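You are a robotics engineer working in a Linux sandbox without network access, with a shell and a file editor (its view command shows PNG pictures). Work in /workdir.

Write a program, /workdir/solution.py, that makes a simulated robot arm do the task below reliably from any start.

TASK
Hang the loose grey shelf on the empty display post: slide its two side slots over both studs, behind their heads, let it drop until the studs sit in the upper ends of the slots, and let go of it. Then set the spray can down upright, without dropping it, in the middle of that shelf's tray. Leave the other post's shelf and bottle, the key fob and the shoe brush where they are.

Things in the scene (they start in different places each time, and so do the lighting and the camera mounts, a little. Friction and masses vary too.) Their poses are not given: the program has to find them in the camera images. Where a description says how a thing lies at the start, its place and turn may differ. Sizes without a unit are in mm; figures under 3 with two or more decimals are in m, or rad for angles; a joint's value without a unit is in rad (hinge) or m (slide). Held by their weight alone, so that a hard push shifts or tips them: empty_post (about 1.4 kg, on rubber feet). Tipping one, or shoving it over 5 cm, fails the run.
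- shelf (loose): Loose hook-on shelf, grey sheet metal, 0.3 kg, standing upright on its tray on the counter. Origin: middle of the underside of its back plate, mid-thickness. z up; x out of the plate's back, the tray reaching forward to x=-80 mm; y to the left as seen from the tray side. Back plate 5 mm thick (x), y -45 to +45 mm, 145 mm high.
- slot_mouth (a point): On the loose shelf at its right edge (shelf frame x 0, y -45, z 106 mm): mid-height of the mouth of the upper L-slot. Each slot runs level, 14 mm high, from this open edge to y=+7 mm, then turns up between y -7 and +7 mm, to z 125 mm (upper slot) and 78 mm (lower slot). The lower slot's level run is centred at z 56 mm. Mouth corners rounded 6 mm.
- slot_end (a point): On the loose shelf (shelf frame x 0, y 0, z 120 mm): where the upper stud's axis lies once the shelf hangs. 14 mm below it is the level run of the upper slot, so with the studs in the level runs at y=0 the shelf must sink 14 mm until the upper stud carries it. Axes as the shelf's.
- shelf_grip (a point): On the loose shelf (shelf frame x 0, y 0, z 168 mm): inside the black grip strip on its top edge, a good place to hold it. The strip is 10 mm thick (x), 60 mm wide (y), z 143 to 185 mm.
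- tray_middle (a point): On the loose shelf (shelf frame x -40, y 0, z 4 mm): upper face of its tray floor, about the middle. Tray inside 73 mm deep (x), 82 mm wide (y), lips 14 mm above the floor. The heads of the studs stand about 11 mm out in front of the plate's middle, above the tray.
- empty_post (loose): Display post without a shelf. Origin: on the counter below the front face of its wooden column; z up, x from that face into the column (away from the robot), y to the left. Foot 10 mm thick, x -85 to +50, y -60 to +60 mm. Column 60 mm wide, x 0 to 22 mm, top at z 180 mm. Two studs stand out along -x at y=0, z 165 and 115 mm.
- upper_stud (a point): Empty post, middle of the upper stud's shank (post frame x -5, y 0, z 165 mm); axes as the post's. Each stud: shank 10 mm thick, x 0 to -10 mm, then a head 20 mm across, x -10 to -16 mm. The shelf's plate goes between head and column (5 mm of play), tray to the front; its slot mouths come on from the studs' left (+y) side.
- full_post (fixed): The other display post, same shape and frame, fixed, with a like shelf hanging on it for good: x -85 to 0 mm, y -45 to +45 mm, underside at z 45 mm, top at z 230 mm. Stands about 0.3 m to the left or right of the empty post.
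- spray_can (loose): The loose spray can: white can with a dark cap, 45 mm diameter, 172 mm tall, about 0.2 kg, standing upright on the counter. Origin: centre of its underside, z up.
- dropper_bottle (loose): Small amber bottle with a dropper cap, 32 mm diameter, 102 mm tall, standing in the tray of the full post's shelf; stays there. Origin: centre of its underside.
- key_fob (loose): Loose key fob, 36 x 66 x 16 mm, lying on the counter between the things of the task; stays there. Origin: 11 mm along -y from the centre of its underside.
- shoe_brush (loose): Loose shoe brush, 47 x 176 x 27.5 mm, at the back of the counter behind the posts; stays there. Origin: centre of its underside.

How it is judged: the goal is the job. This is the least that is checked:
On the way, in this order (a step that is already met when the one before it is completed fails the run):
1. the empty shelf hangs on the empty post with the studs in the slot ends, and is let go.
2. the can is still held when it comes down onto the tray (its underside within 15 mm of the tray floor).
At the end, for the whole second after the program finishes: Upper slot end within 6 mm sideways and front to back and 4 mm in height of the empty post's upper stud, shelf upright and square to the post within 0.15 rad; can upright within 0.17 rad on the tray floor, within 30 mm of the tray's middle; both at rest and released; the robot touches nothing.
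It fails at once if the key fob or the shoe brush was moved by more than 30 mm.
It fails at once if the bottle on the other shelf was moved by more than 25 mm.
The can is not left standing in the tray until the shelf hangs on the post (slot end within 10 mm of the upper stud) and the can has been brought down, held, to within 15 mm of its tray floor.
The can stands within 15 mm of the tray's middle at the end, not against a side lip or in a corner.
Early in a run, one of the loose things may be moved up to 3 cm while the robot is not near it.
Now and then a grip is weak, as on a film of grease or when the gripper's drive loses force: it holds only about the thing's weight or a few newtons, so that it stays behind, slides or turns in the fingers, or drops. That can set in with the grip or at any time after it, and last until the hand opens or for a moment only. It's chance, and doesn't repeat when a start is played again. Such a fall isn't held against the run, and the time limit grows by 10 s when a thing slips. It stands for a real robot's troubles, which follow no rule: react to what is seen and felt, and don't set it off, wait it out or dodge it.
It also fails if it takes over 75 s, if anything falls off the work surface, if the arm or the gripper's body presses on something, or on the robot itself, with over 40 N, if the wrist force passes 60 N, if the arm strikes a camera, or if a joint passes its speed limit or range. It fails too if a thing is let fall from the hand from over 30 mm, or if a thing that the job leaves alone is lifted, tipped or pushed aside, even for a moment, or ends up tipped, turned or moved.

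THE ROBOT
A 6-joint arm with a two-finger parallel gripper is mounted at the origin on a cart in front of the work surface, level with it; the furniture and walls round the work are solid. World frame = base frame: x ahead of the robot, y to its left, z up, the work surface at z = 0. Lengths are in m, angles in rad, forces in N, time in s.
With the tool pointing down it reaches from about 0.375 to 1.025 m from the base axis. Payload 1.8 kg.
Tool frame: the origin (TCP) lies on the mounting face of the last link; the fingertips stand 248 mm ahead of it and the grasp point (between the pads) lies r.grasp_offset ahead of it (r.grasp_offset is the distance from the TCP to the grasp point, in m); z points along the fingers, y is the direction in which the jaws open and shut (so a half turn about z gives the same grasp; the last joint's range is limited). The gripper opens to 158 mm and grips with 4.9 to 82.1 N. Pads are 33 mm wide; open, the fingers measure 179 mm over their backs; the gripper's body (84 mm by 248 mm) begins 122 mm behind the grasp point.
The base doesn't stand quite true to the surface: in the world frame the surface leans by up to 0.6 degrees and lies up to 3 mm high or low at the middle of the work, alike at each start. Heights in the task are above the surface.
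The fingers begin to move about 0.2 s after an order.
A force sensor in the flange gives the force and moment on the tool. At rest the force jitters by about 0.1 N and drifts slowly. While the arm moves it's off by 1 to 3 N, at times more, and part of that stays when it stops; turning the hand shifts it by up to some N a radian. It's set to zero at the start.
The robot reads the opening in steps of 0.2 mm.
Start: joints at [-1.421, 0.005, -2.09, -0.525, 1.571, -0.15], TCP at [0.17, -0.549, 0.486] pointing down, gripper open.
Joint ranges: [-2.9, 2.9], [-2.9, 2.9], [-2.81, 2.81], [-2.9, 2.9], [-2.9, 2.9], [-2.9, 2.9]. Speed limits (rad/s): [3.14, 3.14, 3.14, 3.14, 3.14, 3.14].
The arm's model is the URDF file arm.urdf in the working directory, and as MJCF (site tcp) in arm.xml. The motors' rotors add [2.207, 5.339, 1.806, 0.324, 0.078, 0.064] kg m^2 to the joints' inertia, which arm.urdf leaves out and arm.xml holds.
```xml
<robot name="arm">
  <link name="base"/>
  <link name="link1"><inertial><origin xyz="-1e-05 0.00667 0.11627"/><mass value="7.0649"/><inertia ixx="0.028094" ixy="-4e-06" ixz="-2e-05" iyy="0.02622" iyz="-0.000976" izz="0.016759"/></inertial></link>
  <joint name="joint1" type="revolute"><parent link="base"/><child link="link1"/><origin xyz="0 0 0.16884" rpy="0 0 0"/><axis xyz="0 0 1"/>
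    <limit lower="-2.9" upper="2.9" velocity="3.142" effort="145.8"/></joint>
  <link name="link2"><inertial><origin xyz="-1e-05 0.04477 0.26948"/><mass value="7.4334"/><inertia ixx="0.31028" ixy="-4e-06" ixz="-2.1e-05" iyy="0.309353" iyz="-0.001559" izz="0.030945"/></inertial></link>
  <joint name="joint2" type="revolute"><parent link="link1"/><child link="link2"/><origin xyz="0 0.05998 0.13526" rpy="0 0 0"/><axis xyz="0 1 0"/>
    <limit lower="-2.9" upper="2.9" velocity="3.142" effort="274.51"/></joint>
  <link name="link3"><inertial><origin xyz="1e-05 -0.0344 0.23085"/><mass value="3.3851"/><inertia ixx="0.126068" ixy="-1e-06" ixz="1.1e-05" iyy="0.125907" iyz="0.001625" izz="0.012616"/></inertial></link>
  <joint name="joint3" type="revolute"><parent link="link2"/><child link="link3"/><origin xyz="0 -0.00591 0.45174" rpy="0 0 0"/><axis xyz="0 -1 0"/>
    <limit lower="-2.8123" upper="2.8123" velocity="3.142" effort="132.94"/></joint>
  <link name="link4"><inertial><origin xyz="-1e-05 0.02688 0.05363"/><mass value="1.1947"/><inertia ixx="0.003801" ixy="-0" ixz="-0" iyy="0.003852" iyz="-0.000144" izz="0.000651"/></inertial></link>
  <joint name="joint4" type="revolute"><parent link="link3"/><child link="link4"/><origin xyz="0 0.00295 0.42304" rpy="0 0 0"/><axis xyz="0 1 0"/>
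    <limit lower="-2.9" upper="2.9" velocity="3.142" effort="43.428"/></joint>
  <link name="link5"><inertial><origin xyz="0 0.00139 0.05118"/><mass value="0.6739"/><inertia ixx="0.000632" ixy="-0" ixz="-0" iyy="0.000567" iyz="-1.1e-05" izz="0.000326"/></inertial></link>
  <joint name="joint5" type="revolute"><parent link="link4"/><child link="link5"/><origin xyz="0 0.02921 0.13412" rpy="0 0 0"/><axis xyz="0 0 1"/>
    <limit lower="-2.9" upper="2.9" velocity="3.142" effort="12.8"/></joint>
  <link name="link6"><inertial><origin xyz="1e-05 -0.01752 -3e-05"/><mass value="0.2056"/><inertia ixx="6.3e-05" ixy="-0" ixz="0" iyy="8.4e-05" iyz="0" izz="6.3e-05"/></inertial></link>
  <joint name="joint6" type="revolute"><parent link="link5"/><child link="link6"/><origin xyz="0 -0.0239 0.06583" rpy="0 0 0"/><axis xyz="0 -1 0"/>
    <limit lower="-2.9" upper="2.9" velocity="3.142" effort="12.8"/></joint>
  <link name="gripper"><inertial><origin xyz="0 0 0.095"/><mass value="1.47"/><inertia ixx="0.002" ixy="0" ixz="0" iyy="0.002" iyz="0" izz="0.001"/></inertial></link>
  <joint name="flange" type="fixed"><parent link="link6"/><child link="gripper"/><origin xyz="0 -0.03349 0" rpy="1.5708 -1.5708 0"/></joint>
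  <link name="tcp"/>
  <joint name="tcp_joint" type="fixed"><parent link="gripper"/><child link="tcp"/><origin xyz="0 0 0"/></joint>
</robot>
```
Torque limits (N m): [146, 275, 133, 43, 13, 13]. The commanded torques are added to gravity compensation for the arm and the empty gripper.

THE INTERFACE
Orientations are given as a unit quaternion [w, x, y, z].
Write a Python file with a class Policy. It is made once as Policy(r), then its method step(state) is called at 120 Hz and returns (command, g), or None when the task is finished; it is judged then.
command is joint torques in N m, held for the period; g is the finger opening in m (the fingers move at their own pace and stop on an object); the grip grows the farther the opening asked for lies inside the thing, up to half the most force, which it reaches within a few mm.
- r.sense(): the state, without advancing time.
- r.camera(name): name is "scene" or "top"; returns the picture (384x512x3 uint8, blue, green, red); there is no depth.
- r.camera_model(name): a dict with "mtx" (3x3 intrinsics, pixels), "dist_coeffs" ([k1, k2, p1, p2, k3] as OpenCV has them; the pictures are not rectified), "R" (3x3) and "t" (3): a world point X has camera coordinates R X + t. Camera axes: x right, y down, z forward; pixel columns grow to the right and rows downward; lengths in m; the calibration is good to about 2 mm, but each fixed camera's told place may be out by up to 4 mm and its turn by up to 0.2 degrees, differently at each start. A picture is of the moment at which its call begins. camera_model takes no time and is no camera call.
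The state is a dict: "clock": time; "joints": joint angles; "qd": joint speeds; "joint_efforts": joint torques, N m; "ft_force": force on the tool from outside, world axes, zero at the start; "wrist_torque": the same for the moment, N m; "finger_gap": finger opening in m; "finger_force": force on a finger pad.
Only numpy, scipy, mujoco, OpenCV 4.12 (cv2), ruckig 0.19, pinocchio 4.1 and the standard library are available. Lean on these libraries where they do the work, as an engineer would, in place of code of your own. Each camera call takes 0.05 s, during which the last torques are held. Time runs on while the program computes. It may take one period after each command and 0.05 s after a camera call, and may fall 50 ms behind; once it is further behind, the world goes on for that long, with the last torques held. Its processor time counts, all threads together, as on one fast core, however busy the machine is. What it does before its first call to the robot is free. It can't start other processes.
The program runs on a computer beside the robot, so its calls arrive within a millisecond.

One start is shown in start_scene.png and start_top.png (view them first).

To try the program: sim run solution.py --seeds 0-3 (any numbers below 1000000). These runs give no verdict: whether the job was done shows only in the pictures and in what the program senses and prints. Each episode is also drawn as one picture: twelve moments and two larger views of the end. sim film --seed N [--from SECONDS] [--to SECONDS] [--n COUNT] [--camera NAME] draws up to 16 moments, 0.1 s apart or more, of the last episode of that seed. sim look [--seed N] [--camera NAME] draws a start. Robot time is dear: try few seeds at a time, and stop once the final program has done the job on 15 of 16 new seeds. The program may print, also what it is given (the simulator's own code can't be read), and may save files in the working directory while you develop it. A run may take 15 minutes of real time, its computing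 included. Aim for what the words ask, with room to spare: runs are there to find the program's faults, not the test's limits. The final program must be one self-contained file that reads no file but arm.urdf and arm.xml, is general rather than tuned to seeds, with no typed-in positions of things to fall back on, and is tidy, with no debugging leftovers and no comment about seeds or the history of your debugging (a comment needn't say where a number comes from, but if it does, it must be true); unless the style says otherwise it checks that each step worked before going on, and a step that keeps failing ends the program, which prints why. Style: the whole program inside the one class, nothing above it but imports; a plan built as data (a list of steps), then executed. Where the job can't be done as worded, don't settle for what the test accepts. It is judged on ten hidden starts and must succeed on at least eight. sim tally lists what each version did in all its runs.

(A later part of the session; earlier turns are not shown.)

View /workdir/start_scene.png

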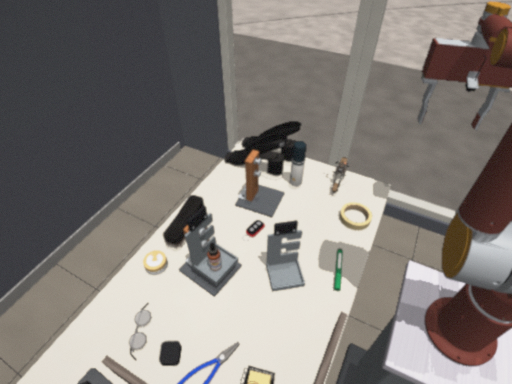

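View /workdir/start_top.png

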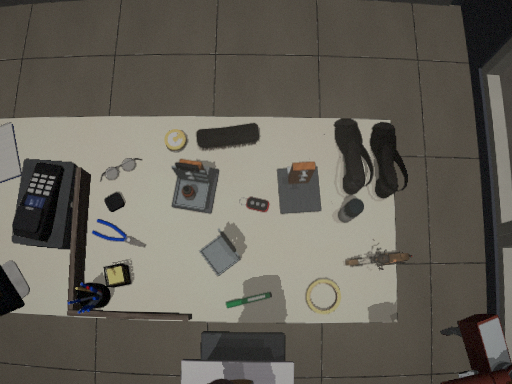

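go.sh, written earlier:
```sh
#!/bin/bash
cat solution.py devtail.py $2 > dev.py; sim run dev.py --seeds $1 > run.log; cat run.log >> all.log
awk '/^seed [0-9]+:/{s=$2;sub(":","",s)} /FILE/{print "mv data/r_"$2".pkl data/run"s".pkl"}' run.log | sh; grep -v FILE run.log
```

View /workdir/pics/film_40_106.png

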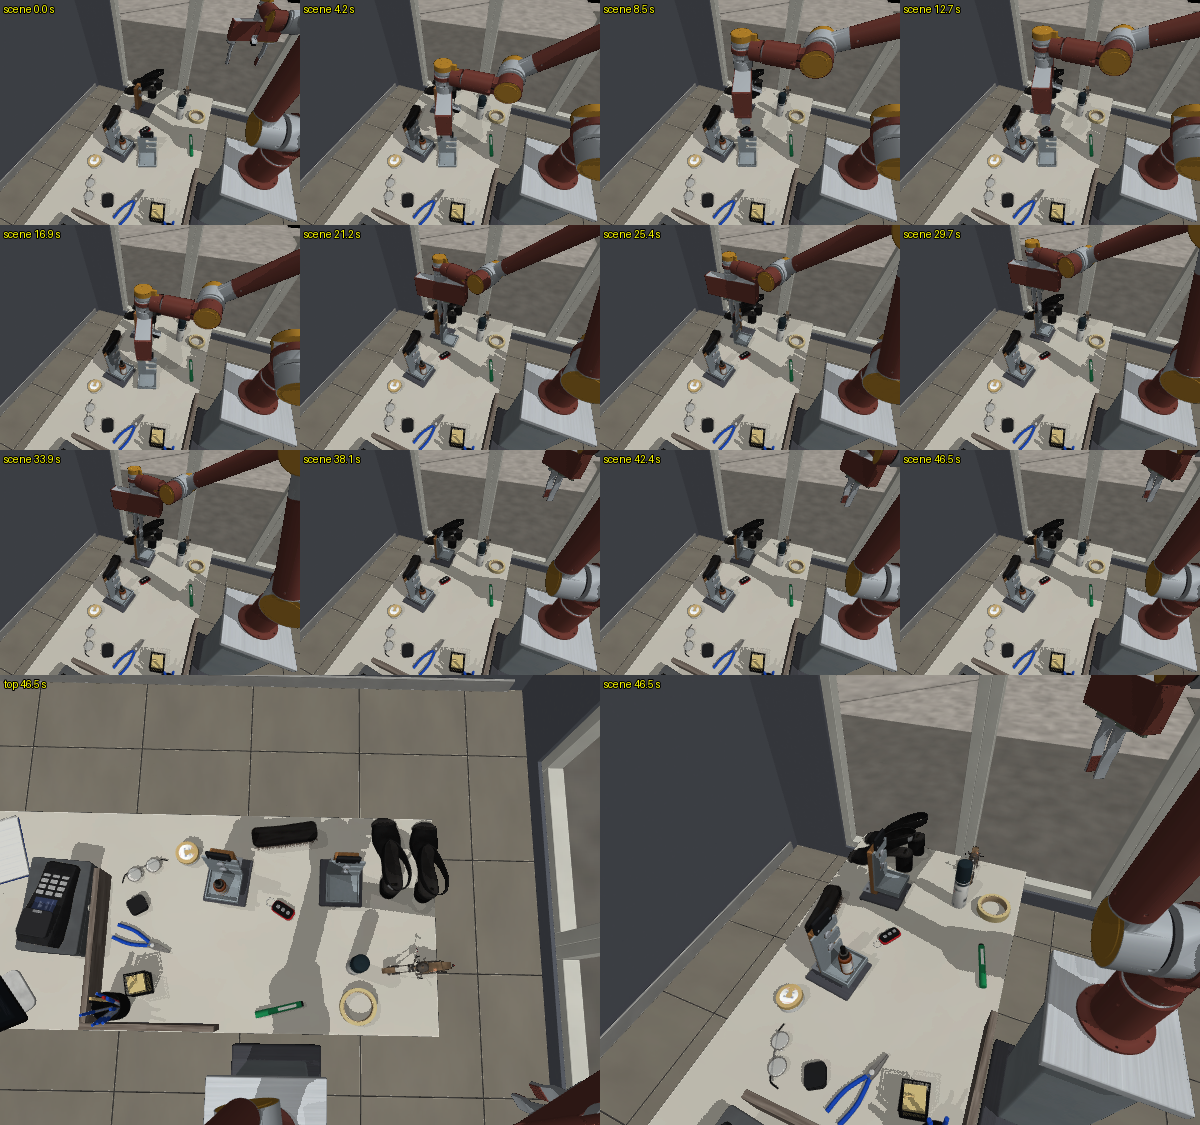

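```bash
cd /workdir && cat solution.py
```

```bash
cd /workdir && cat devtail.py go.sh resurvey.py ed.py; cat final1.log; sim tally; ls data pics | head -80
```

```text
import cv2
import mujoco
import numpy as np
import ruckig


class Policy:
    """Hangs the loose shelf on the empty post, then stands the spray can in its tray.

    Things are found by fitting drawn models of them to the pictures; the last millimetres of the
    hanging are found by touch. Poses are 4x4 matrices. The hand's origin is the grasp point.
    The steps of the plan are generators that yield once per control period.
    """

    DT = 1 / 120
    TRIES = 3

    # The drives: dry and viscous friction made up for, stiffness of the gears, damping gain, limits.
    DRY = np.array([7.6, 11.4, 5.5, 2.4, 0.6, 0.6])
    VISCOUS = np.array([4.7, 8.9, 2.4, 1.1, 0.3, 0.28])
    SPRING = np.array([2400, 4400, 2200, 780, 200, 200])
    DAMPING = np.array([150, 300, 110, 21, 5.5, 3.2])
    TORQUE = np.array([146, 275, 133, 43, 13, 13])
    JOINT_RANGE = np.array([2.9, 2.9, 2.81, 2.9, 2.9, 2.9]) - 0.05

    # The part of the counter that is searched (x from, to, y from, to) and its grid.
    AREA = (0.32, 0.86, -0.42, 0.38)
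    CELL = 0.004
    # The map for finding a way: x and y of its corner, side of a cell, number of cells.
    MAP = (0.2, -0.5, 0.002, (350, 500))

    # Materials, with black 0 and the counter 1: usual colour, and the spans (rising from 0 to 1,
    # then falling) of brightness and of red minus blue in which they are looked for.
    COLOURS = dict(sheet=(.5, .47, .43), black=(.05, .05, .05), foot=(.38, .33, .31), cap=(.18, .15, .1),
                   wood=(.2, .35, .6), steel=(.8, .75, .7), white=(.62, .61, .6))
    LOOKS = dict(counter=((.35, .95, 2, 3), (-.15, -.05, .15, .3)),
                 sheet=((.05, .2, .78, .95), (-.5, -.3, -.02, .06)),
                 black=((-2, -1, .14, .3), (-.5, -.3, .04, .12)),
                 cap=((-2, -1, .27, .38), (-.3, -.2, -.06, -.01)),
                 foot=((.08, .18, .45, .6), (-.3, -.15, .02, .08)),
                 wood=((0, .1, .8, 1), (.06, .18, 2, 3)),
                 dark=((-2, -1, .3, .45), (-.5, -.3, .02, .08)))
    LENS_BLUR = dict(scene=0.75, top=0.55)
    PIXEL_NOISE = 0.25
    # The least match for a loose thing on the open counter, and for the posts and what is at them.
    GOOD_MATCH = 0.68
    FAIR_MATCH = 0.42

    # Per thing: the height at which it is held, its thickness there, and its usual weight.
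    HOLDS = dict(shelf=(0.161, 0.010, 2.9), can=(0.118, 0.045, 2.0))
    # How much wider than the thing the fingers open: in the open, and next to the post.
    WIDE, NARROW = 0.065, 0.022
    GRIP_FORCE = 41
    TRAVEL_HEIGHT = 0.28
    CARRY_HEIGHT = 0.027

    # Places of the shelf's origin in the post's frame.
    FOOT_TOP = 0.010
    BEFORE_STUDS = -0.030
    ON_COLUMN = -0.0025
    MID_PLAY = -0.005
    BESIDE_STUDS = 0.065
    SLIDE_HEIGHT = 0.059
    HANG_HEIGHT = 0.045
    # Hanging, the shelf leans forward by the play behind the studs' heads.
    HANG_TILT = -0.038

    class Setback(Exception):
        """A step did not work."""

    def __init__(self, r):
        cv2.setNumThreads(1)
        self.r = r
        self.model = mujoco.MjModel.from_xml_path("arm.xml")
        self.data = mujoco.MjData(self.model)
        self.shapes = self.make_shapes()
        self.cameras = {}
        self.things = {}        # the poses of the things, by name
        self.clutter = None     # map of the distance to everything else on the counter
        self.hung = False       # the shelf has been seen hanging
        self.held = None        # name of the thing in the hand
        self.hold = None        # the hand's pose in that thing's frame
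        self.loose = 0          # opening that frees it
        self.firm = 0           # finger force below which the grip counts as weak
        self.weakened = False   # this grip has been weak
        self.wary = True        # a weak grip ends the step
        self.empty = None       # force read with an empty hand
        self.unhindered = None  # force read with the shelf free beside the studs
        self.task = None
        # Steps "for_hanging" are passed over once the shelf hangs. In steps that are "committed"
        # the thing is so near its seat that a weakening grip is best met by going on.
        self.plan = [
            dict(name="survey the counter", action=self.survey),
            dict(name="pick up the shelf", action=self.pick, args=["shelf"], for_hanging=True),
            dict(name="bring the shelf to the post", action=self.bring_shelf, for_hanging=True),
            dict(name="feel for the post's foot", action=self.feel_foot, for_hanging=True),
            dict(name="feel for the column", action=self.feel_column, for_hanging=True),
            dict(name="slide the slots over the studs", action=self.slide_on, for_hanging=True, committed=True),
            dict(name="lower the shelf onto the studs", action=self.seat_shelf, for_hanging=True, committed=True),
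            dict(name="leave the shelf hanging", action=self.leave_shelf, for_hanging=True),
            dict(name="pick up the can", action=self.pick, args=["can"]),
            dict(name="bring the can to the shelf", action=self.bring_can),
            dict(name="set the can down in the tray", action=self.set_can, committed=True),
            dict(name="leave the can standing", action=self.leave_can),
        ]

    # ------------------------------------------------------------------ running the plan

    def step(self, state):
        self.state = state
        if self.task is None:
            self.start_servo()
            self.task = self.execute()
        self.forces = np.vstack([self.forces[1:], state["ft_force"]])
        try:
            next(self.task)
        except StopIteration:
            return None
        return self.servo(), self.opening

    def execute(self):
        """Run the steps in order. After a setback, free the hand and go on from a new survey."""
        failures = [0] * len(self.plan)
        index = 0
        while index < len(self.plan):
            step = self.plan[index]
            self.wary = not step.get("committed")
            try:
                if not (self.hung and step.get("for_hanging")):
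                    yield from step["action"](*step.get("args", ()))
                index += 1
            except self.Setback as setback:
                failures[index] += 1
                self.report(f"could not {step['name']}: {setback}")
                try:
                    yield from self.free_hand()
                except self.Setback as trouble:
                    self.report(f"stopping, as the hand could not be freed: {trouble}")
                    return
                if failures[index] == self.TRIES:
                    self.report(f"stopping after {self.TRIES} failed tries to {step['name']}")
                    return
                index = 0

    def report(self, message):
        print(f"{self.state['clock']:.1f} s: {message}")

    def require(self, condition, complaint):
        if not condition:
            raise self.Setback(complaint)

    # ------------------------------------------------------------------ the steps

    def survey(self):
        """Move the arm out of the picture and find everything with both cameras."""
        if self.things:
            yield from self.swing(np.r_[self.lookout[:5], self.q[5]])
        else:
            self.align_cameras((yield from self.look()))
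        views = yield from self.look()
        self.things = {name: self.things[name] for name in ("post", "full post")}
        self.hung = self.hung or self.see_hung(views)
        if self.hung:
            self.things["shelf"] = self.hanging()
        else:
            self.track(views, "post")
            self.things["shelf"] = self.find_shelf(views)
        self.things["can"] = self.find_can(views)
        self.map_clutter(views[-1])

    def pick(self, name):
        """Grip a thing from above and lift it, looking again up to the last moment in case it is moved."""
        height, thickness, _ = self.HOLDS[name]
        cramped = self.at_post(self.things[name])
        jaws = np.pi / 2 if name == "shelf" else 0
        holds = [self.pose((0, 0, height), (0, 0, jaws + flip)) @ self.pose(rotvec=(np.pi, 0, 0))
                 for flip in (0, np.pi)]
        hold = min(holds, key=lambda h: self.wrist_travel(self.things[name] @ h, self.things["post"] @ h))
        self.loose = thickness + self.NARROW
        self.opening = self.loose if cramped else thickness + self.WIDE
        yield from self.swing(self.joints_for(self.above(self.things[name] @ hold)))
        self.track((yield from self.look()), name)
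        yield from self.glide(self.above(self.things[name] @ hold))
        yield from self.glide(self.things[name] @ hold, speed=0.05 if cramped else 0.15, limit=4)
        self.track((yield from self.look()), name)
        grasp = self.things[name] @ hold
        yield from self.glide(grasp, speed=0.05, limit=4)
        self.opening = self.loose
        self.empty = yield from self.tare()
        while self.opening > thickness - 0.010:
            self.opening = max(self.opening - 0.06 * self.DT, thickness - 0.010)
            yield
        yield from self.wait(0.6, lambda: self.state["finger_force"] > 0.85 * self.GRIP_FORCE)
        yield from self.wait(0.08)
        self.firm = 0.95 * np.clip(self.state["finger_force"], 0.85 * self.GRIP_FORCE, self.GRIP_FORCE)
        gap = self.state["finger_gap"]
        self.require(abs(gap - thickness) < 0.004, f"the fingers closed to {gap * 1000:.0f} mm")
        self.held, self.hold, self.weakened = name, hold, False
        yield from self.glide(self.pose((0, 0, self.CARRY_HEIGHT)) @ grasp, speed=0.08)
        self.require((yield from self.weigh()) > 0.4, f"the {name} did not come up with the hand")

    def bring_shelf(self):
        """Carry the shelf to the post, looking before and on the way whether things were moved."""
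        for patch in (dict(xs=(-0.12, -0.03), ys=(-0.08, 0.15), room=0.04, low_cost=3),
                      dict(xs=(-0.05, -0.025), ys=(-0.04, 0.065), room=0.018, low_cost=20)):
            views = yield from self.look()
            for name in ("post", "can", "shelf"):
                self.track(views, name)
            yield from self.carry(self.spot_by_post(**patch))

    def feel_foot(self):
        """Stand the tray on the post's foot, which gives the height of the slots to the studs."""
        x, y, _ = self.in_post(self.hand())
        touch = yield from self.probe(self.on_post(x, y, self.FOOT_TOP - 0.013), 0.015, 2.0)
        self.require(touch is not None, "felt no foot")
        slid = self.correct_hold(touch, 2, self.FOOT_TOP)
        self.require(abs(slid) < 0.010, "the shelf does not sit in the fingers as it should")
        yield from self.glide(self.on_post(x, y, self.CARRY_HEIGHT))

    def feel_column(self):
        """Lay the plate against the strip of column beside the studs, and back off into the play.

        Meeting a stud's head, or nothing at all, means that the shelf is too far to one side.
        """
        y, z = self.BESIDE_STUDS, self.CARRY_HEIGHT
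        for _ in range(self.TRIES):
            yield from self.rest()
            yield from self.carry(self.things["post"] @ self.pose((self.BEFORE_STUDS, y, z)))
            head = yield from self.probe(self.on_post(self.ON_COLUMN - 0.009, y, z), 0.025, 1.8)
            touch = None
            if head is None:
                touch = yield from self.probe(self.on_post(self.ON_COLUMN + 0.009, y, z), 0.008, 1.2)
            if touch is not None:
                self.correct_hold(touch, 0, self.ON_COLUMN)
                yield from self.glide(self.on_post(self.MID_PLAY, y, z))
                return
            yield from self.glide(self.on_post(self.BEFORE_STUDS, y, z))
            self.hold = self.pose((0, -0.009 if head is None else 0.009, 0)) @ self.hold
        raise self.Setback("felt no column")

    def slide_on(self):
        """Slide until the studs meet the far side of the slots, then centre the slots on them."""
        x, z, far_side = self.MID_PLAY, self.SLIDE_HEIGHT, -0.002
        yield from self.glide(self.on_post(x, self.BESIDE_STUDS, z), speed=0.06, limit=4)
        self.unhindered = yield from self.tare()
        touch = yield from self.slide(far_side + 0.008)
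        if touch is None:
            touch = yield from self.probe(self.on_post(x, far_side - 0.014, z), 0.010, 1.5)
        self.require(touch is not None, "felt no end of the slots")
        self.require(self.in_post(touch)[1] < far_side + 0.014, "the shelf caught on the studs")
        self.correct_hold(touch, 1, far_side)
        yield from self.glide(self.on_post(x, 0, z))
        yield from self.wait(0.2)

    def seat_shelf(self):
        """Lower the shelf until the studs take its weight in the upper ends of the slots."""
        goal = self.on_post(self.MID_PLAY, 0, self.HANG_HEIGHT - 0.006)
        touch = yield from self.probe(goal, 0.012, 2.2, rest=self.unhindered)
        self.require(touch is not None, "the studs did not take the shelf's weight")
        short = self.in_post(touch)[2] - self.HANG_HEIGHT
        self.require(short < 0.004, f"the shelf stopped {short * 1000:.0f} mm too high")

    def leave_shelf(self):
        """Let go and see that the shelf hangs. Where the column was felt also corrects the cameras."""
        inward = self.things["post"][:3, 0]
        error = inward * (inward @ (self.hand() - self.carried())[:3, 3])
        for camera in self.cameras:
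            self.shift_camera(camera, error)
        self.things = {name: self.pose(error) @ T for name, T in self.things.items()}
        yield from self.release()
        yield from self.survey()
        self.require(self.hung, "the shelf is not seen hanging")

    def bring_can(self):
        """Bring the can beside the tray and above its lips, unless it was lifted from the tray itself."""
        over = self.in_tray(0.026)
        if self.carried()[2, 3] < 0.06:
            yield from self.rest()
            spot = self.spot_by_post(xs=(-0.17, -0.06), ys=(-0.13, 0.13), room=0.025, low_cost=6)
            yield from self.carry(spot)
            spot[2, 3] = over[2, 3]
            yield from self.glide(spot @ self.hold, limit=5)

    def set_can(self):
        """Lower the can, firmly held, until the tray floor takes its weight."""
        yield from self.glide(self.in_tray(0.026) @ self.hold, speed=0.12, limit=4)
        touch = yield from self.probe(self.in_tray(-0.020) @ self.hold, 0.02, 1.6)
        self.require(touch is not None, "felt no tray floor")
        height = (np.linalg.inv(self.in_tray(0)) @ touch @ np.linalg.inv(self.hold))[2, 3]
        self.require(height < 0.009, "the can met something above the tray floor")
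        self.require(not self.weakened, "the grip went weak on the way down")

    def leave_can(self):
        yield from self.release()
        yield from self.survey()
        place = self.apply(np.linalg.inv(self.things["shelf"]), self.things["can"][:3, 3])
< truncated lines 297-824 >
...6), np.array([[1 / 3] * 3, [-1, 0, 1]])))
        if material not in view:
            suits = np.prod([np.interp(tone, span, (0, 1, 1, 0))
                             for tone, span in zip(view["tones"], self.LOOKS[material])], axis=0)
            view[material] = self.soft(np.float32(suits), 0.8)
        return view[material]

    def fit(self, views, name, start, slack, behind=()):
        """Refine a pose until the drawn thing matches the pictures. Returns it and the match, at best 1.

        Slack is how far the pose may be off, as three shifts and three turns in the thing's frame.
        """
        freedom = np.diag(slack)[np.flatnonzero(slack)]
        nudges = np.diag(0.001 / (freedom * (1, 1, 1, .08, .08, .08)).sum(1))
        comparers = [self.comparer(view, name, start, behind) for view in views if self.in_view(view, name, start)]
        if not comparers:
            return start, 0.0

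        def moved(x):
            return start @ self.pose(*(x @ freedom).reshape(2, 3))

        x = np.zeros(len(freedom))
        for blur in (2, 1.5, 1, 0, 0, 0, 0):
            pairs = [(moved(x + nudge), moved(x - nudge)) for nudge in nudges]
            errors, changes, matches = zip(*[compare(moved(x), pairs, blur) for compare in comparers])
            J = np.hstack(changes) / (2 * nudges.sum(1, keepdims=True))
            x += 1.3 * np.linalg.solve(J @ J.T + np.eye(len(x)), J @ np.hstack(errors) - x)
        return moved(x), np.mean(matches)

    def comparer(self, view, name, start, behind):
        """A function that draws a thing at a pose and compares the drawing with the picture.

        It returns the weighted error, the change of the drawing between each pair of poses, and
        the match. The faces' colours and the background are taken from the picture.
        """
        shape, scale = self.shapes[name], 4
        pixels = self.project(view, self.apply(start, shape["points"]))
        corner = np.maximum(pixels.min(0).astype(int) - 10, 0)
        end = pixels.max(0).astype(int) + 11
        window = slice(corner[1], end[1]), slice(corner[0], end[0])
        image, seen = view["image"][window], self.uncovered(view, name, start)[window]

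        def paint(canvas, solid, T, faces, first):
            points = (self.project(view, self.apply(T, solid["points"])) - corner + 0.5) * scale - 0.5
            points = np.int32(np.round(points * 16))
            for _, loop, _, _, label in faces:
                cv2.fillConvexPoly(canvas, points[loop], first + label, cv2.LINE_8, 4)
            return canvas

        def shrink(canvas):
            small = cv2.resize(canvas, seen.shape[::-1], interpolation=cv2.INTER_AREA)
            return self.soft(np.float32(small), view["blur"])

        backdrop, materials = np.zeros(np.multiply(seen.shape, scale), np.uint8), ["black"]
        for other in behind:
            solid, T = self.shapes[other], self.things[other]
            paint(backdrop, solid, T, self.facing(view, solid, T), len(materials))
            materials += solid["materials"]
        first, faces, weight = len(materials), self.facing(view, shape, start), np.float32(seen)[..., None]
        usual = np.array([self.COLOURS[m] for m in materials + shape["materials"]])

        def draw(T):
            return paint(backdrop.copy(), shape, T, faces, first)

        def compare(T, pairs, blur):
            nonlocal weight
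            labels = draw(T)
            used = np.flatnonzero(cv2.calcHist([labels], [0], None, [256], [0, 256])[:, 0])
            share = np.dstack([shrink(cv2.compare(labels, int(i), cv2.CMP_EQ)) / 255 for i in used])
            ground = self.fill_in(image, (share[..., 0] > 0.95) & seen, 3 if blur else 1)
            A = (share[..., 1:] * weight).reshape(seen.size, -1)
            rest = ((image - share[..., :1] * ground) * weight).reshape(-1, 3)
            prior = usual[used[1:]]
            colours = np.linalg.solve(A.T @ A + np.eye(len(prior)), A.T @ rest + prior)
            lit = prior * np.clip(colours.sum(1) / prior.sum(1), 0.3, 1.6)[:, None]
            palette = np.c_[usual, np.zeros(len(usual))]
            palette[0], palette[used[1:], :3] = (0, 0, 0, 1), np.clip(colours, lit - 0.1, lit + 0.1)
            palette = np.uint8(np.clip(palette * 160 + 0.5, 0, 255)).view(np.uint32)[:, 0]

            def shade(labels):
                layers = shrink(palette.take(labels).view(np.uint8).reshape(*labels.shape, 4)) / 160
                return layers[..., :3] + layers[..., 3:] * ground

            error = self.soft((image - shade(labels)) * seen[..., None], blur)
            weight = (seen / np.sqrt(1 + (error ** 2).mean(2) / (0.15 if blur else 0.06) ** 2))[..., None]
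            trust = weight / self.PIXEL_NOISE
            changes = [(self.soft(shade(draw(P)) - shade(draw(Q)), blur) * trust).ravel() for P, Q in pairs]
            near = (cv2.dilate(share[..., used >= first].sum(2), np.ones((3, 3))) > 0.3) & seen
            match = 1 - (np.abs(error[near]).sum() + 1) / (np.abs(image - shade(backdrop))[near].sum() + 1)
            return (error * trust).ravel(), np.array(changes), match
        return compare

    def uncovered(self, view, name, place):
        """The pixels in which neither the arm nor a loose thing stands in front of a thing's place."""
        hand, gap = self.hand(), self.state["finger_gap"]
        solids = [("hand", hand)]
        solids += [("finger", hand @ self.pose(rotvec=(0, 0, a)) @ self.pose((0, gap / 2, 0))) for a in (0, np.pi)]
        for part, link in (("forearm", "link3"), ("wrist", "link4")):
            body = self.data.body(link)
            solids.append((part, self.pose(body.xpos, cv2.Rodrigues(body.xmat.reshape(3, 3))[0][:, 0])))
        for other in {"shelf", "can"} & self.things.keys() - {name}:
            T = self.carried() if other == self.held else self.things[other]
            nearer = np.linalg.norm(T[:2, 3] - view["eye"][:2]) < np.linalg.norm(place[:2, 3] - view["eye"][:2])
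            if nearer and not (other == "shelf" and self.hung):
                solids.append((other, T))
        mask = np.ones(view["image"].shape[:2], np.uint8)
        for part, T in solids:
            self.blot(mask, view, part, T)
        return mask > 0

    def blot(self, mask, view, name, T):
        """Set to 0 the pixels that a shape covers."""
        pixels = np.int32(self.project(view, self.apply(T, self.shapes[name]["points"])).round())
        for _, loop, *_ in self.shapes[name]["faces"]:
            cv2.fillConvexPoly(mask, pixels[loop], 0)
        return mask

    def in_view(self, view, name, T):
        """Whether enough of a thing is open to view for a fit."""
        inside = self.blot(np.ones(view["image"].shape[:2], np.uint8), view, name, T) == 0
        return np.count_nonzero(inside & self.uncovered(view, name, T)) > 0.45 * np.count_nonzero(inside) + 30

    def facing(self, view, shape, T):
        """The faces that look towards the camera, those of the farthest part first."""
        eye = self.apply(np.linalg.inv(T), view["eye"])
        low, high = shape["bounds"][:, None, 0], shape["bounds"][:, None, 1]
        below = high <= low.transpose(1, 0, 2) + 1e-6
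        behind = ((below & (eye > high)) | (below.transpose(1, 0, 2) & (eye < low))).any(2)
        behind &= ~behind.T
        left, order = list(range(len(low))), []
        while left:
            order.append(left.pop(np.argmin(behind[np.ix_(left, left)].sum(0))))
        return sorted((f for f in shape["faces"] if f[2] @ eye > f[3]), key=lambda f: order.index(f[0]))

    def fill_in(self, image, known, margin):
        """The picture continued smoothly from its known pixels."""
        known = cv2.erode(np.float32(known), np.ones((margin, margin)))
        both = np.dstack([image * known[..., None], known])
        both = self.soft(both, 1.5) + 1e-3 * self.soft(both, 5) + 1e-7
        return both[..., :3] / both[..., 3:]

    @staticmethod
    def soft(image, sigma):
        return cv2.GaussianBlur(image, (0, 0), sigma) if sigma else image

    @staticmethod
    def project(view, points):
        rays = (np.asarray(points) @ view["R"].T + view["t"]) @ view["mtx"].T
        return rays[:, :2] / np.maximum(rays[:, 2:], 0.05)

    @staticmethod
    def homography(view, x0, y0, z, cell):
        """From a level grid, its rows along x and its columns along y, to the picture."""
        return view["mtx"] @ np.c_[view["R"], view["t"]] @ [[0, cell, x0], [cell, 0, y0], [0, 0, z], [0, 0, 1]]

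    # ------------------------------------------------------------------ shapes, given in mm

    def make_shapes(self):
        """Meshes for drawing, points of known look for the search, and outlines for finding a way."""
        def box(material, x, y, z):
            return material, 2, [(x[0], y[0]), (x[1], y[0]), (x[1], y[1]), (x[0], y[1])], z

        def rod(material, axis, centre, radius, span, sides):
            turns = np.arange(sides) * 2 * np.pi / sides
            return material, axis, np.c_[np.cos(turns), np.sin(turns)] * radius + centre, span

        def grid(x, y, z):
            return np.array(np.meshgrid(x, y, z)).reshape(3, -1).T / 1000

        plate = (-2.5, 2.5)
        shelf = [box("sheet", (-76, -2.5), (-41, 41), (0, 4)), box("sheet", (-80, -76), (-45, 45), (0, 18)),
                 box("sheet", (-76, -2.5), (-45, -41), (0, 18)), box("sheet", (-76, -2.5), (41, 45), (0, 18)),
                 box("sheet", plate, (-45, 45), (0, 49)), box("sheet", plate, (7, 45), (49, 125)),
                 box("sheet", plate, (-45, -7), (63, 99)), box("sheet", plate, (-7, 7), (78, 99)),
                 box("sheet", plate, (-45, -7), (113, 125)), box("sheet", plate, (-45, 45), (125, 144)),
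                 box("black", (-5, 5), (-30, 30), (144, 185))]
        stand = [box("foot", (-85, 50), (-60, 60), (0, 10)), box("wood", (0, 22), (-30, 30), (10, 180))]
        studs = [rod("steel", 0, (0, z), radius, span, 8)
                 for z in (115, 165) for radius, span in ((5, (-10, 0)), (10, (-16, -10)))]
        hung = [(m, axis, np.add(outline, (-5, 0)), np.add(span, 45)) for m, axis, outline, span in shelf]
        can = [rod("white", 2, (0, 0), 22, (0, 96), 16), rod("foot", 2, (0, 0), 22, (96, 109), 16),
               rod("cap", 2, (0, 0), 21.5, (109, 166), 16)]
        return {
            "shelf": dict(
                self.mesh(shelf), middle=np.array([-0.0375, 0, 0]),
                outline=np.r_[self.rectangle((-0.080, -0.045), (0.0025, 0.045), 8), grid(17, (-17, 0, 17), 0)[:, :2]],
                probes=dict(sheet=np.r_[grid((-72, -40, -8), (-37, 0, 37), 10), grid(0, (-35, 0, 35), (35, 85, 135))],
                            black=grid(0, (-22, 0, 22), (160, 175)))),
            "post": dict(
                self.mesh(stand + studs),
                probes=dict(foot=grid((-77, -50, -25), (-52, -20, 20, 52), 10),
                            wood=np.r_[grid((6, 16), (-22, 0, 22), 178), grid(5, (-22, 22), (40, 90, 140))])),
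            "full post": dict(
                self.mesh(stand + hung),
                probes=dict(sheet=np.r_[grid((-77, -13), (-37, 37), 55), grid(-5, (-35, 35), (80, 130, 180))],
                            black=grid(-5, (-22, 0, 22), (205, 220)), wood=grid(16, (-22, 0, 22), 178),
                            foot=grid((-78, -30, 42), (-54, 54), 10))),
            "can": dict(
                self.mesh(can), middle=np.zeros(3),
                outline=rod("white", 2, (0, 0), 0.0225, None, 12)[2],
                probes=dict(cap=grid((-10, 0, 10), (-10, 0, 10), 168), dark=grid((-13, 13), (-13, 13), (130, 165)))),
            "hand": self.mesh([box("steel", (-48, 48), (-130, 130), (-240, -116)),
                               box("steel", (-55, 55), (-55, 55), (-370, -240))]),
            "forearm": self.mesh([box("steel", (-65, 65), (-130, 40), (0, 490))]),
            "wrist": self.mesh([box("steel", (-60, 60), (-30, 90), (-60, 250))]),
            "finger": self.mesh([box("steel", (-20, 20), (-1, 15), (-45, 15)),
                                 box("steel", (-24, 24), (-1, 40), (-122, -45))]),
        }

    @staticmethod
    def mesh(prisms):
        """Join prisms into a mesh in metres. Faces that are lit alike share a label."""
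        points, faces, bounds, labels = [], [], [], {}
        for part, (material, axis, outline, span) in enumerate(prisms):
            n = len(outline)
            solid = np.roll([(*p, h) for h in span for p in outline], axis + 1, 1) / 1000
            sides = [[i, (i + 1) % n, (i + 1) % n + n, i + n] for i in range(n)]
            for loop in [list(range(n))[::-1], list(range(n, 2 * n))] + sides:
                a, b, c = solid[loop[:3]]
                normal = np.cross(b - a, c - b)
                normal /= np.linalg.norm(normal)
                label = labels.setdefault((material, *np.round(1.4 * normal)), len(labels))
                faces.append((part, np.add(loop, len(points)), normal, normal @ a, label))
            points.extend(solid)
            bounds.append((solid.min(0), solid.max(0)))
        return dict(points=np.array(points), faces=faces, bounds=np.array(bounds),
                    materials=[key[0] for key in labels])

    @staticmethod
    def rectangle(low, high, per_side):
        corners = np.array([low, (high[0], low[1]), high, (low[0], high[1]), low])
        return np.concatenate([np.linspace(a, b, per_side, endpoint=False) for a, b in zip(corners, corners[1:])])

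    # ------------------------------------------------------------------ poses

    @staticmethod
    def pose(xyz=(0, 0, 0), rotvec=(0, 0, 0)):
        T = np.eye(4)
        T[:3, :3] = cv2.Rodrigues(np.array(rotvec, float))[0]
        T[:3, 3] = xyz
        return T

    def upright(self, xyz, yaw):
        return self.pose(xyz, (0, 0, yaw))

    def stance(self, T):
        """A pose without its place on the counter and without its yaw."""
        return np.linalg.inv(self.upright(T[:3, 3] * (1, 1, 0), self.yaw(T))) @ T

    def above(self, hand):
        """The hand's pose drawn back along the fingers to travel height."""
        return hand @ self.pose((0, 0, min((self.TRAVEL_HEIGHT - hand[2, 3]) / hand[2, 2], -0.05)))

    def blend(self, A, B, share):
        change = share * self.difference(B, A)
        T = self.pose(rotvec=change[3:]) @ A
        T[:3, 3] = A[:3, 3] + change[:3]
        return T

    @staticmethod
    def difference(B, A):
        """The shift and the turn, in world axes, that take pose A to pose B."""
        quaternion, turn = np.zeros(4), np.zeros(3)
        mujoco.mju_mat2Quat(quaternion, (B[:3, :3] @ A[:3, :3].T).ravel())
        mujoco.mju_quat2Vel(turn, quaternion, 1)
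        return np.r_[B[:3, 3] - A[:3, 3], turn]

    @staticmethod
    def apply(T, points):
        return np.asarray(points) @ T[:3, :3].T + T[:3, 3]

    @staticmethod
    def yaw(T):
        return np.arctan2(T[1, 0], T[0, 0])

    @staticmethod
    def wrap(angle):
        return (angle + np.pi) % (2 * np.pi) - np.pi
```

```text

import pickle, hashlib
Base = Policy
class Policy(Base):
    def __init__(s, r):
        super().__init__(r); s.log=[]; s.pics=[]; s.fits=[]; s.id=None
        np.set_printoptions(precision=4, suppress=True, linewidth=200)
    def note(s, *a):
        if a[0] == 'dbg': s.last[a[1]] = (s.state['clock'], a[2], a[3], a[4:6]); return
        if a[0] != 'cand': print('%.2f' % s.state['clock'], *[x if isinstance(x,str) else np.round(np.float64(x),4) for x in a])
    def develop(s, name, pic):
        v = super().develop(name, pic)
        if s.id is None: s.id = hashlib.md5(pic.tobytes()).hexdigest()[:6]; print('FILE', s.id)
        s.pics.append((name, pic, {k:v for k,v in s.cameras[name].items() if k!='maps'}, s.state, dict(s.things), s.held, s.hold, s.hung)); return v
    def fit(s, view, name, *a, **k):
        s.last={}; out = super().fit(view, name, *a, **k); s.fits+=s.last.values(); return out
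    def dump(s):
        pickle.dump((s.log, s.pics, s.fits), open('/workdir/data/r_%s.pkl' % s.id, 'wb'))
    def step(s, st):
        try: out = super().step(st)
        except Exception: s.dump(); raise
        h = s.hand()
        s.log.append(np.r_[st['clock'], h[:3,3], s.difference(h, s.kinematics(s.q)[0]), st['ft_force'], st['wrist_torque'], st['finger_gap'], st['finger_force'], st['joints'], st['qd']])
        if out is None or (st['clock'] > 73 and not hasattr(s,'late')): s.late=1; s.dump()
        return out
#!/bin/bash
cat solution.py devtail.py $2 > dev.py; sim run dev.py --seeds $1 > run.log; cat run.log >> all.log
awk '/^seed [0-9]+:/{s=$2;sub(":","",s)} /FILE/{print "mv data/r_"$2".pkl data/run"s".pkl"}' run.log | sh; grep -v FILE run.log
import pickle,numpy as np,sys,time,cv2
from solution import Policy
np.set_printoptions(precision=4,suppress=True,linewidth=170)
class R: grasp_offset=.2364
for s in sys.argv[1:]:
    L,pics,F=pickle.load(open(f'data/run{s}.pkl','rb'))
    for a,b in zip(pics[2::2],pics[3::2]):
        st=a[3]
        if st['joints'][0]>-1.3: continue
        r=R();r.camera=lambda n:(a if n=='scene' else b)[1];P=Policy(r);P.state=st;P.start_servo()
        for n,x in(('scene',a),('top',b)):
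            c=dict(x[2]);c['maps']=cv2.initUndistortRectifyMap(c['mtx'],c['dist_coeffs'],None,c['mtx'],(512,384),cv2.CV_32FC1);P.cameras[n]=c
        P.things=dict(a[4]);P.hung=a[7]
        P.note=lambda *a:print('  ',*[x if isinstance(x,str) else np.round(x,4) for x in a]) if a[0] in('find','hung') else 0
        print(s,st['clock'],P.hung)
        try:
            for _ in P.survey(): pass
            if P.hung: print('   in shelf',P.apply(np.linalg.inv(P.things['shelf']),P.things['can'][:3,3]))
        except P.Setback as e: print('   ',e)
        print('   shelf',P.things.get('shelf',np.eye(4))[:3,3])
class Ed:
    def __init__(s): s.s=open('solution.py').read()
    def rep(s,a,b):
        assert s.s.count(a)==1,(s.s.count(a),a); s.s=s.s.replace(a,b)
    def sec(s,a,b,new):
        i=s.s.index(a); j=s.s.index(b,i); s.s=s.s[:i]+new+s.s[j:]
    def save(s): open('solution.py','w').write(s.s)
seed 100: ran (44.37 s, 1.82 s of it while the program computed)
  peaks (forces smoothed over 0.04 s; joint_speed as a share of its limit): {'wrist_N': 3.26, 'joint_speed': 0.67}
  printed:
    42.8 s: the shelf hangs on the post, and the can is seen 3 mm from the tray's middle
seed 101: ran (41.79 s, 1.35 s of it while the program computed)
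  peaks (forces smoothed over 0.04 s; joint_speed as a share of its limit): {'wrist_N': 3.57, 'joint_speed': 0.6}
  printed:
    40.2 s: the shelf hangs on the post, and the can is seen 1 mm from the tray's middle
seed 102: ran (44.88 s, 1.64 s of it while the program computed)
  peaks (forces smoothed over 0.04 s; joint_speed as a share of its limit): {'wrist_N': 3.51, 'joint_speed': 0.45}
  printed:
    43.4 s: the shelf hangs on the post, and the can is seen 2 mm from the tray's middle
seed 103: ran (42.43 s, 1.62 s of it while the program computed)
  peaks (forces smoothed over 0.04 s; joint_speed as a share of its limit): {'wrist_N': 3.26, 'joint_speed': 0.58}
  printed:
    40.9 s: the shelf hangs on the post, and the can is seen 1 mm from the tray's middle
seed 104: ran (44.88 s, 1.72 s of it while the program computed)
  peaks (forces smoothed over 0.04 s; joint_speed as a share of its limit): {'wrist_N': 4.2, 'joint_speed': 0.67}
  printed:
    43.3 s: the shelf hangs on the post, and the can is seen 1 mm from the tray's middle
seed 105: ran (43.7 s, 1.82 s of it while the program computed)
  peaks (forces smoothed over 0.04 s; joint_speed as a share of its limit): {'wrist_N': 3.26, 'joint_speed': 0.37}
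  printed:
    42.1 s: the shelf hangs on the post, and the can is seen 2 mm from the tray's middle
seed 106: ran (46.54 s, 3.67 s of it while the program computed)
  peaks (forces smoothed over 0.04 s; joint_speed as a share of its limit): {'wrist_N': 3.23, 'joint_speed': 0.38}
  printed:
    6.0 s: could not pick up the shelf: the grip on the shelf went weak
    36.8 s: could not leave the shelf hanging: the shelf is not seen standing anywhere
    39.1 s: could not survey the counter: the shelf is not seen standing anywhere
    41.5 s: could not survey the counter: the shelf is not seen standing anywhere
    43.8 s: could not survey the counter: the shelf is not seen standing anywhere
    45.2 s: stopping after 3 failed tries to survey the counter
seed 107: ran (43.95 s, 1.65 s of it while the program computed)
  peaks (forces smoothed over 0.04 s; joint_speed as a share of its limit): {'wrist_N': 5.0, 'joint_speed': 0.48}
  printed:
    42.3 s: the shelf hangs on the post, and the can is seen 1 mm from the tray's middle
seed 100 drawn, picture: /workdir/pics/film_40_100.png
seed 101 drawn, picture: /workdir/pics/film_40_101.png
seed 102 drawn, picture: /workdir/pics/film_40_102.png
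seed 103 drawn, picture: /workdir/pics/film_40_103.png
seed 104 drawn, picture: /workdir/pics/film_40_104.png
seed 105 drawn, picture: /workdir/pics/film_40_105.png
seed 106 drawn, picture: /workdir/pics/film_40_106.png
seed 107 drawn, picture: /workdir/pics/film_40_107.png
8 run
versions 1-2: 13 runs
version 3, t1.py: 1 runs, on seeds 0; peak wrist force 5 N, highest fall 0 mm, largest shift of a thing to be left alone 0 mm
version 4, dev.py: 2 runs, on seeds 0-1; peak wrist force 5 N, highest fall 0 mm, largest shift of a thing to be left alone 0 mm
version 5, dev.py: 2 runs, on seeds 0-1; peak wrist force 4 N, highest fall 0 mm, largest shift of a thing to be left alone 0 mm
version 6, dev.py: 2 runs, on seeds 0-1; peak wrist force 4 N, highest fall 0 mm, largest shift of a thing to be left alone 0 mm
version 7, dev.py: 6 runs, on seeds 2-7; peak wrist force 6 N, highest fall 0 mm, largest shift of a thing to be left alone 0 mm
version 8, dev.py: 1 runs, on seeds 8; peak wrist force 4 N, highest fall 7 mm, largest shift of a thing to be left alone 0 mm
version 9, dev.py: 1 runs, on seeds 9; peak wrist force 45 N, highest fall 44 mm, largest shift of a thing to be left alone 12 mm
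version 10, dev.py: 1 runs, on seeds 9; peak wrist force 14 N, highest fall 19 mm, largest shift of a thing to be left alone 38 mm
version 11, dev.py: 1 runs, on seeds 10; peak wrist force 4 N, highest fall 0 mm, largest shift of a thing to be left alone 0 mm
version 12, dev.py: 1 runs, on seeds 9; peak wrist force 3 N, highest fall 5 mm, largest shift of a thing to be left alone 14 mm
version 13, dev.py: 1 runs, on seeds 11; peak wrist force 7 N, highest fall 38 mm, largest shift of a thing to be left alone 0 mm
version 14, solution.py as it stands: 8 runs, on seeds 100-107; peak wrist force 5 N, highest fall 0 mm, largest shift of a thing to be left alone 0 mm
data:
run0.pkl
run1.pkl
run10.pkl
run11.pkl
run2.pkl
run3.pkl
run4.pkl
run5.pkl
run6.pkl
run7.pkl
run8.pkl
run9.pkl
s0.pkl
s1.pkl
s10.pkl
s11.pkl
s2.pkl
s3.pkl
s4.pkl
s5.pkl
s6.pkl
s7.pkl
s8.pkl
s9.pkl
t1.pkl

pics:
film_14_0.png
film_16_0.png
film_16_1.png
film_18_0.png
film_18_1.png
film_20_0.png
film_20_1.png
film_26_2.png
film_26_3.png
film_26_4.png
film_26_5.png
film_26_6.png
film_26_7.png
film_27_8.png
film_28_9.png
film_29_9.png
film_30_10.png
film_31_9.png
film_32_11.png
film_40_100.png
film_40_101.png
film_40_102.png
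film_40_103.png
film_40_104.png
film_40_105.png
film_40_106.png
film_40_107.png
look_1.png
part_0_11.png
part_1_11.png
part_2_11.png
part_3_11.png
part_4_11.png
part_5_11.png
part_6_11.png
part_7_11.png
```

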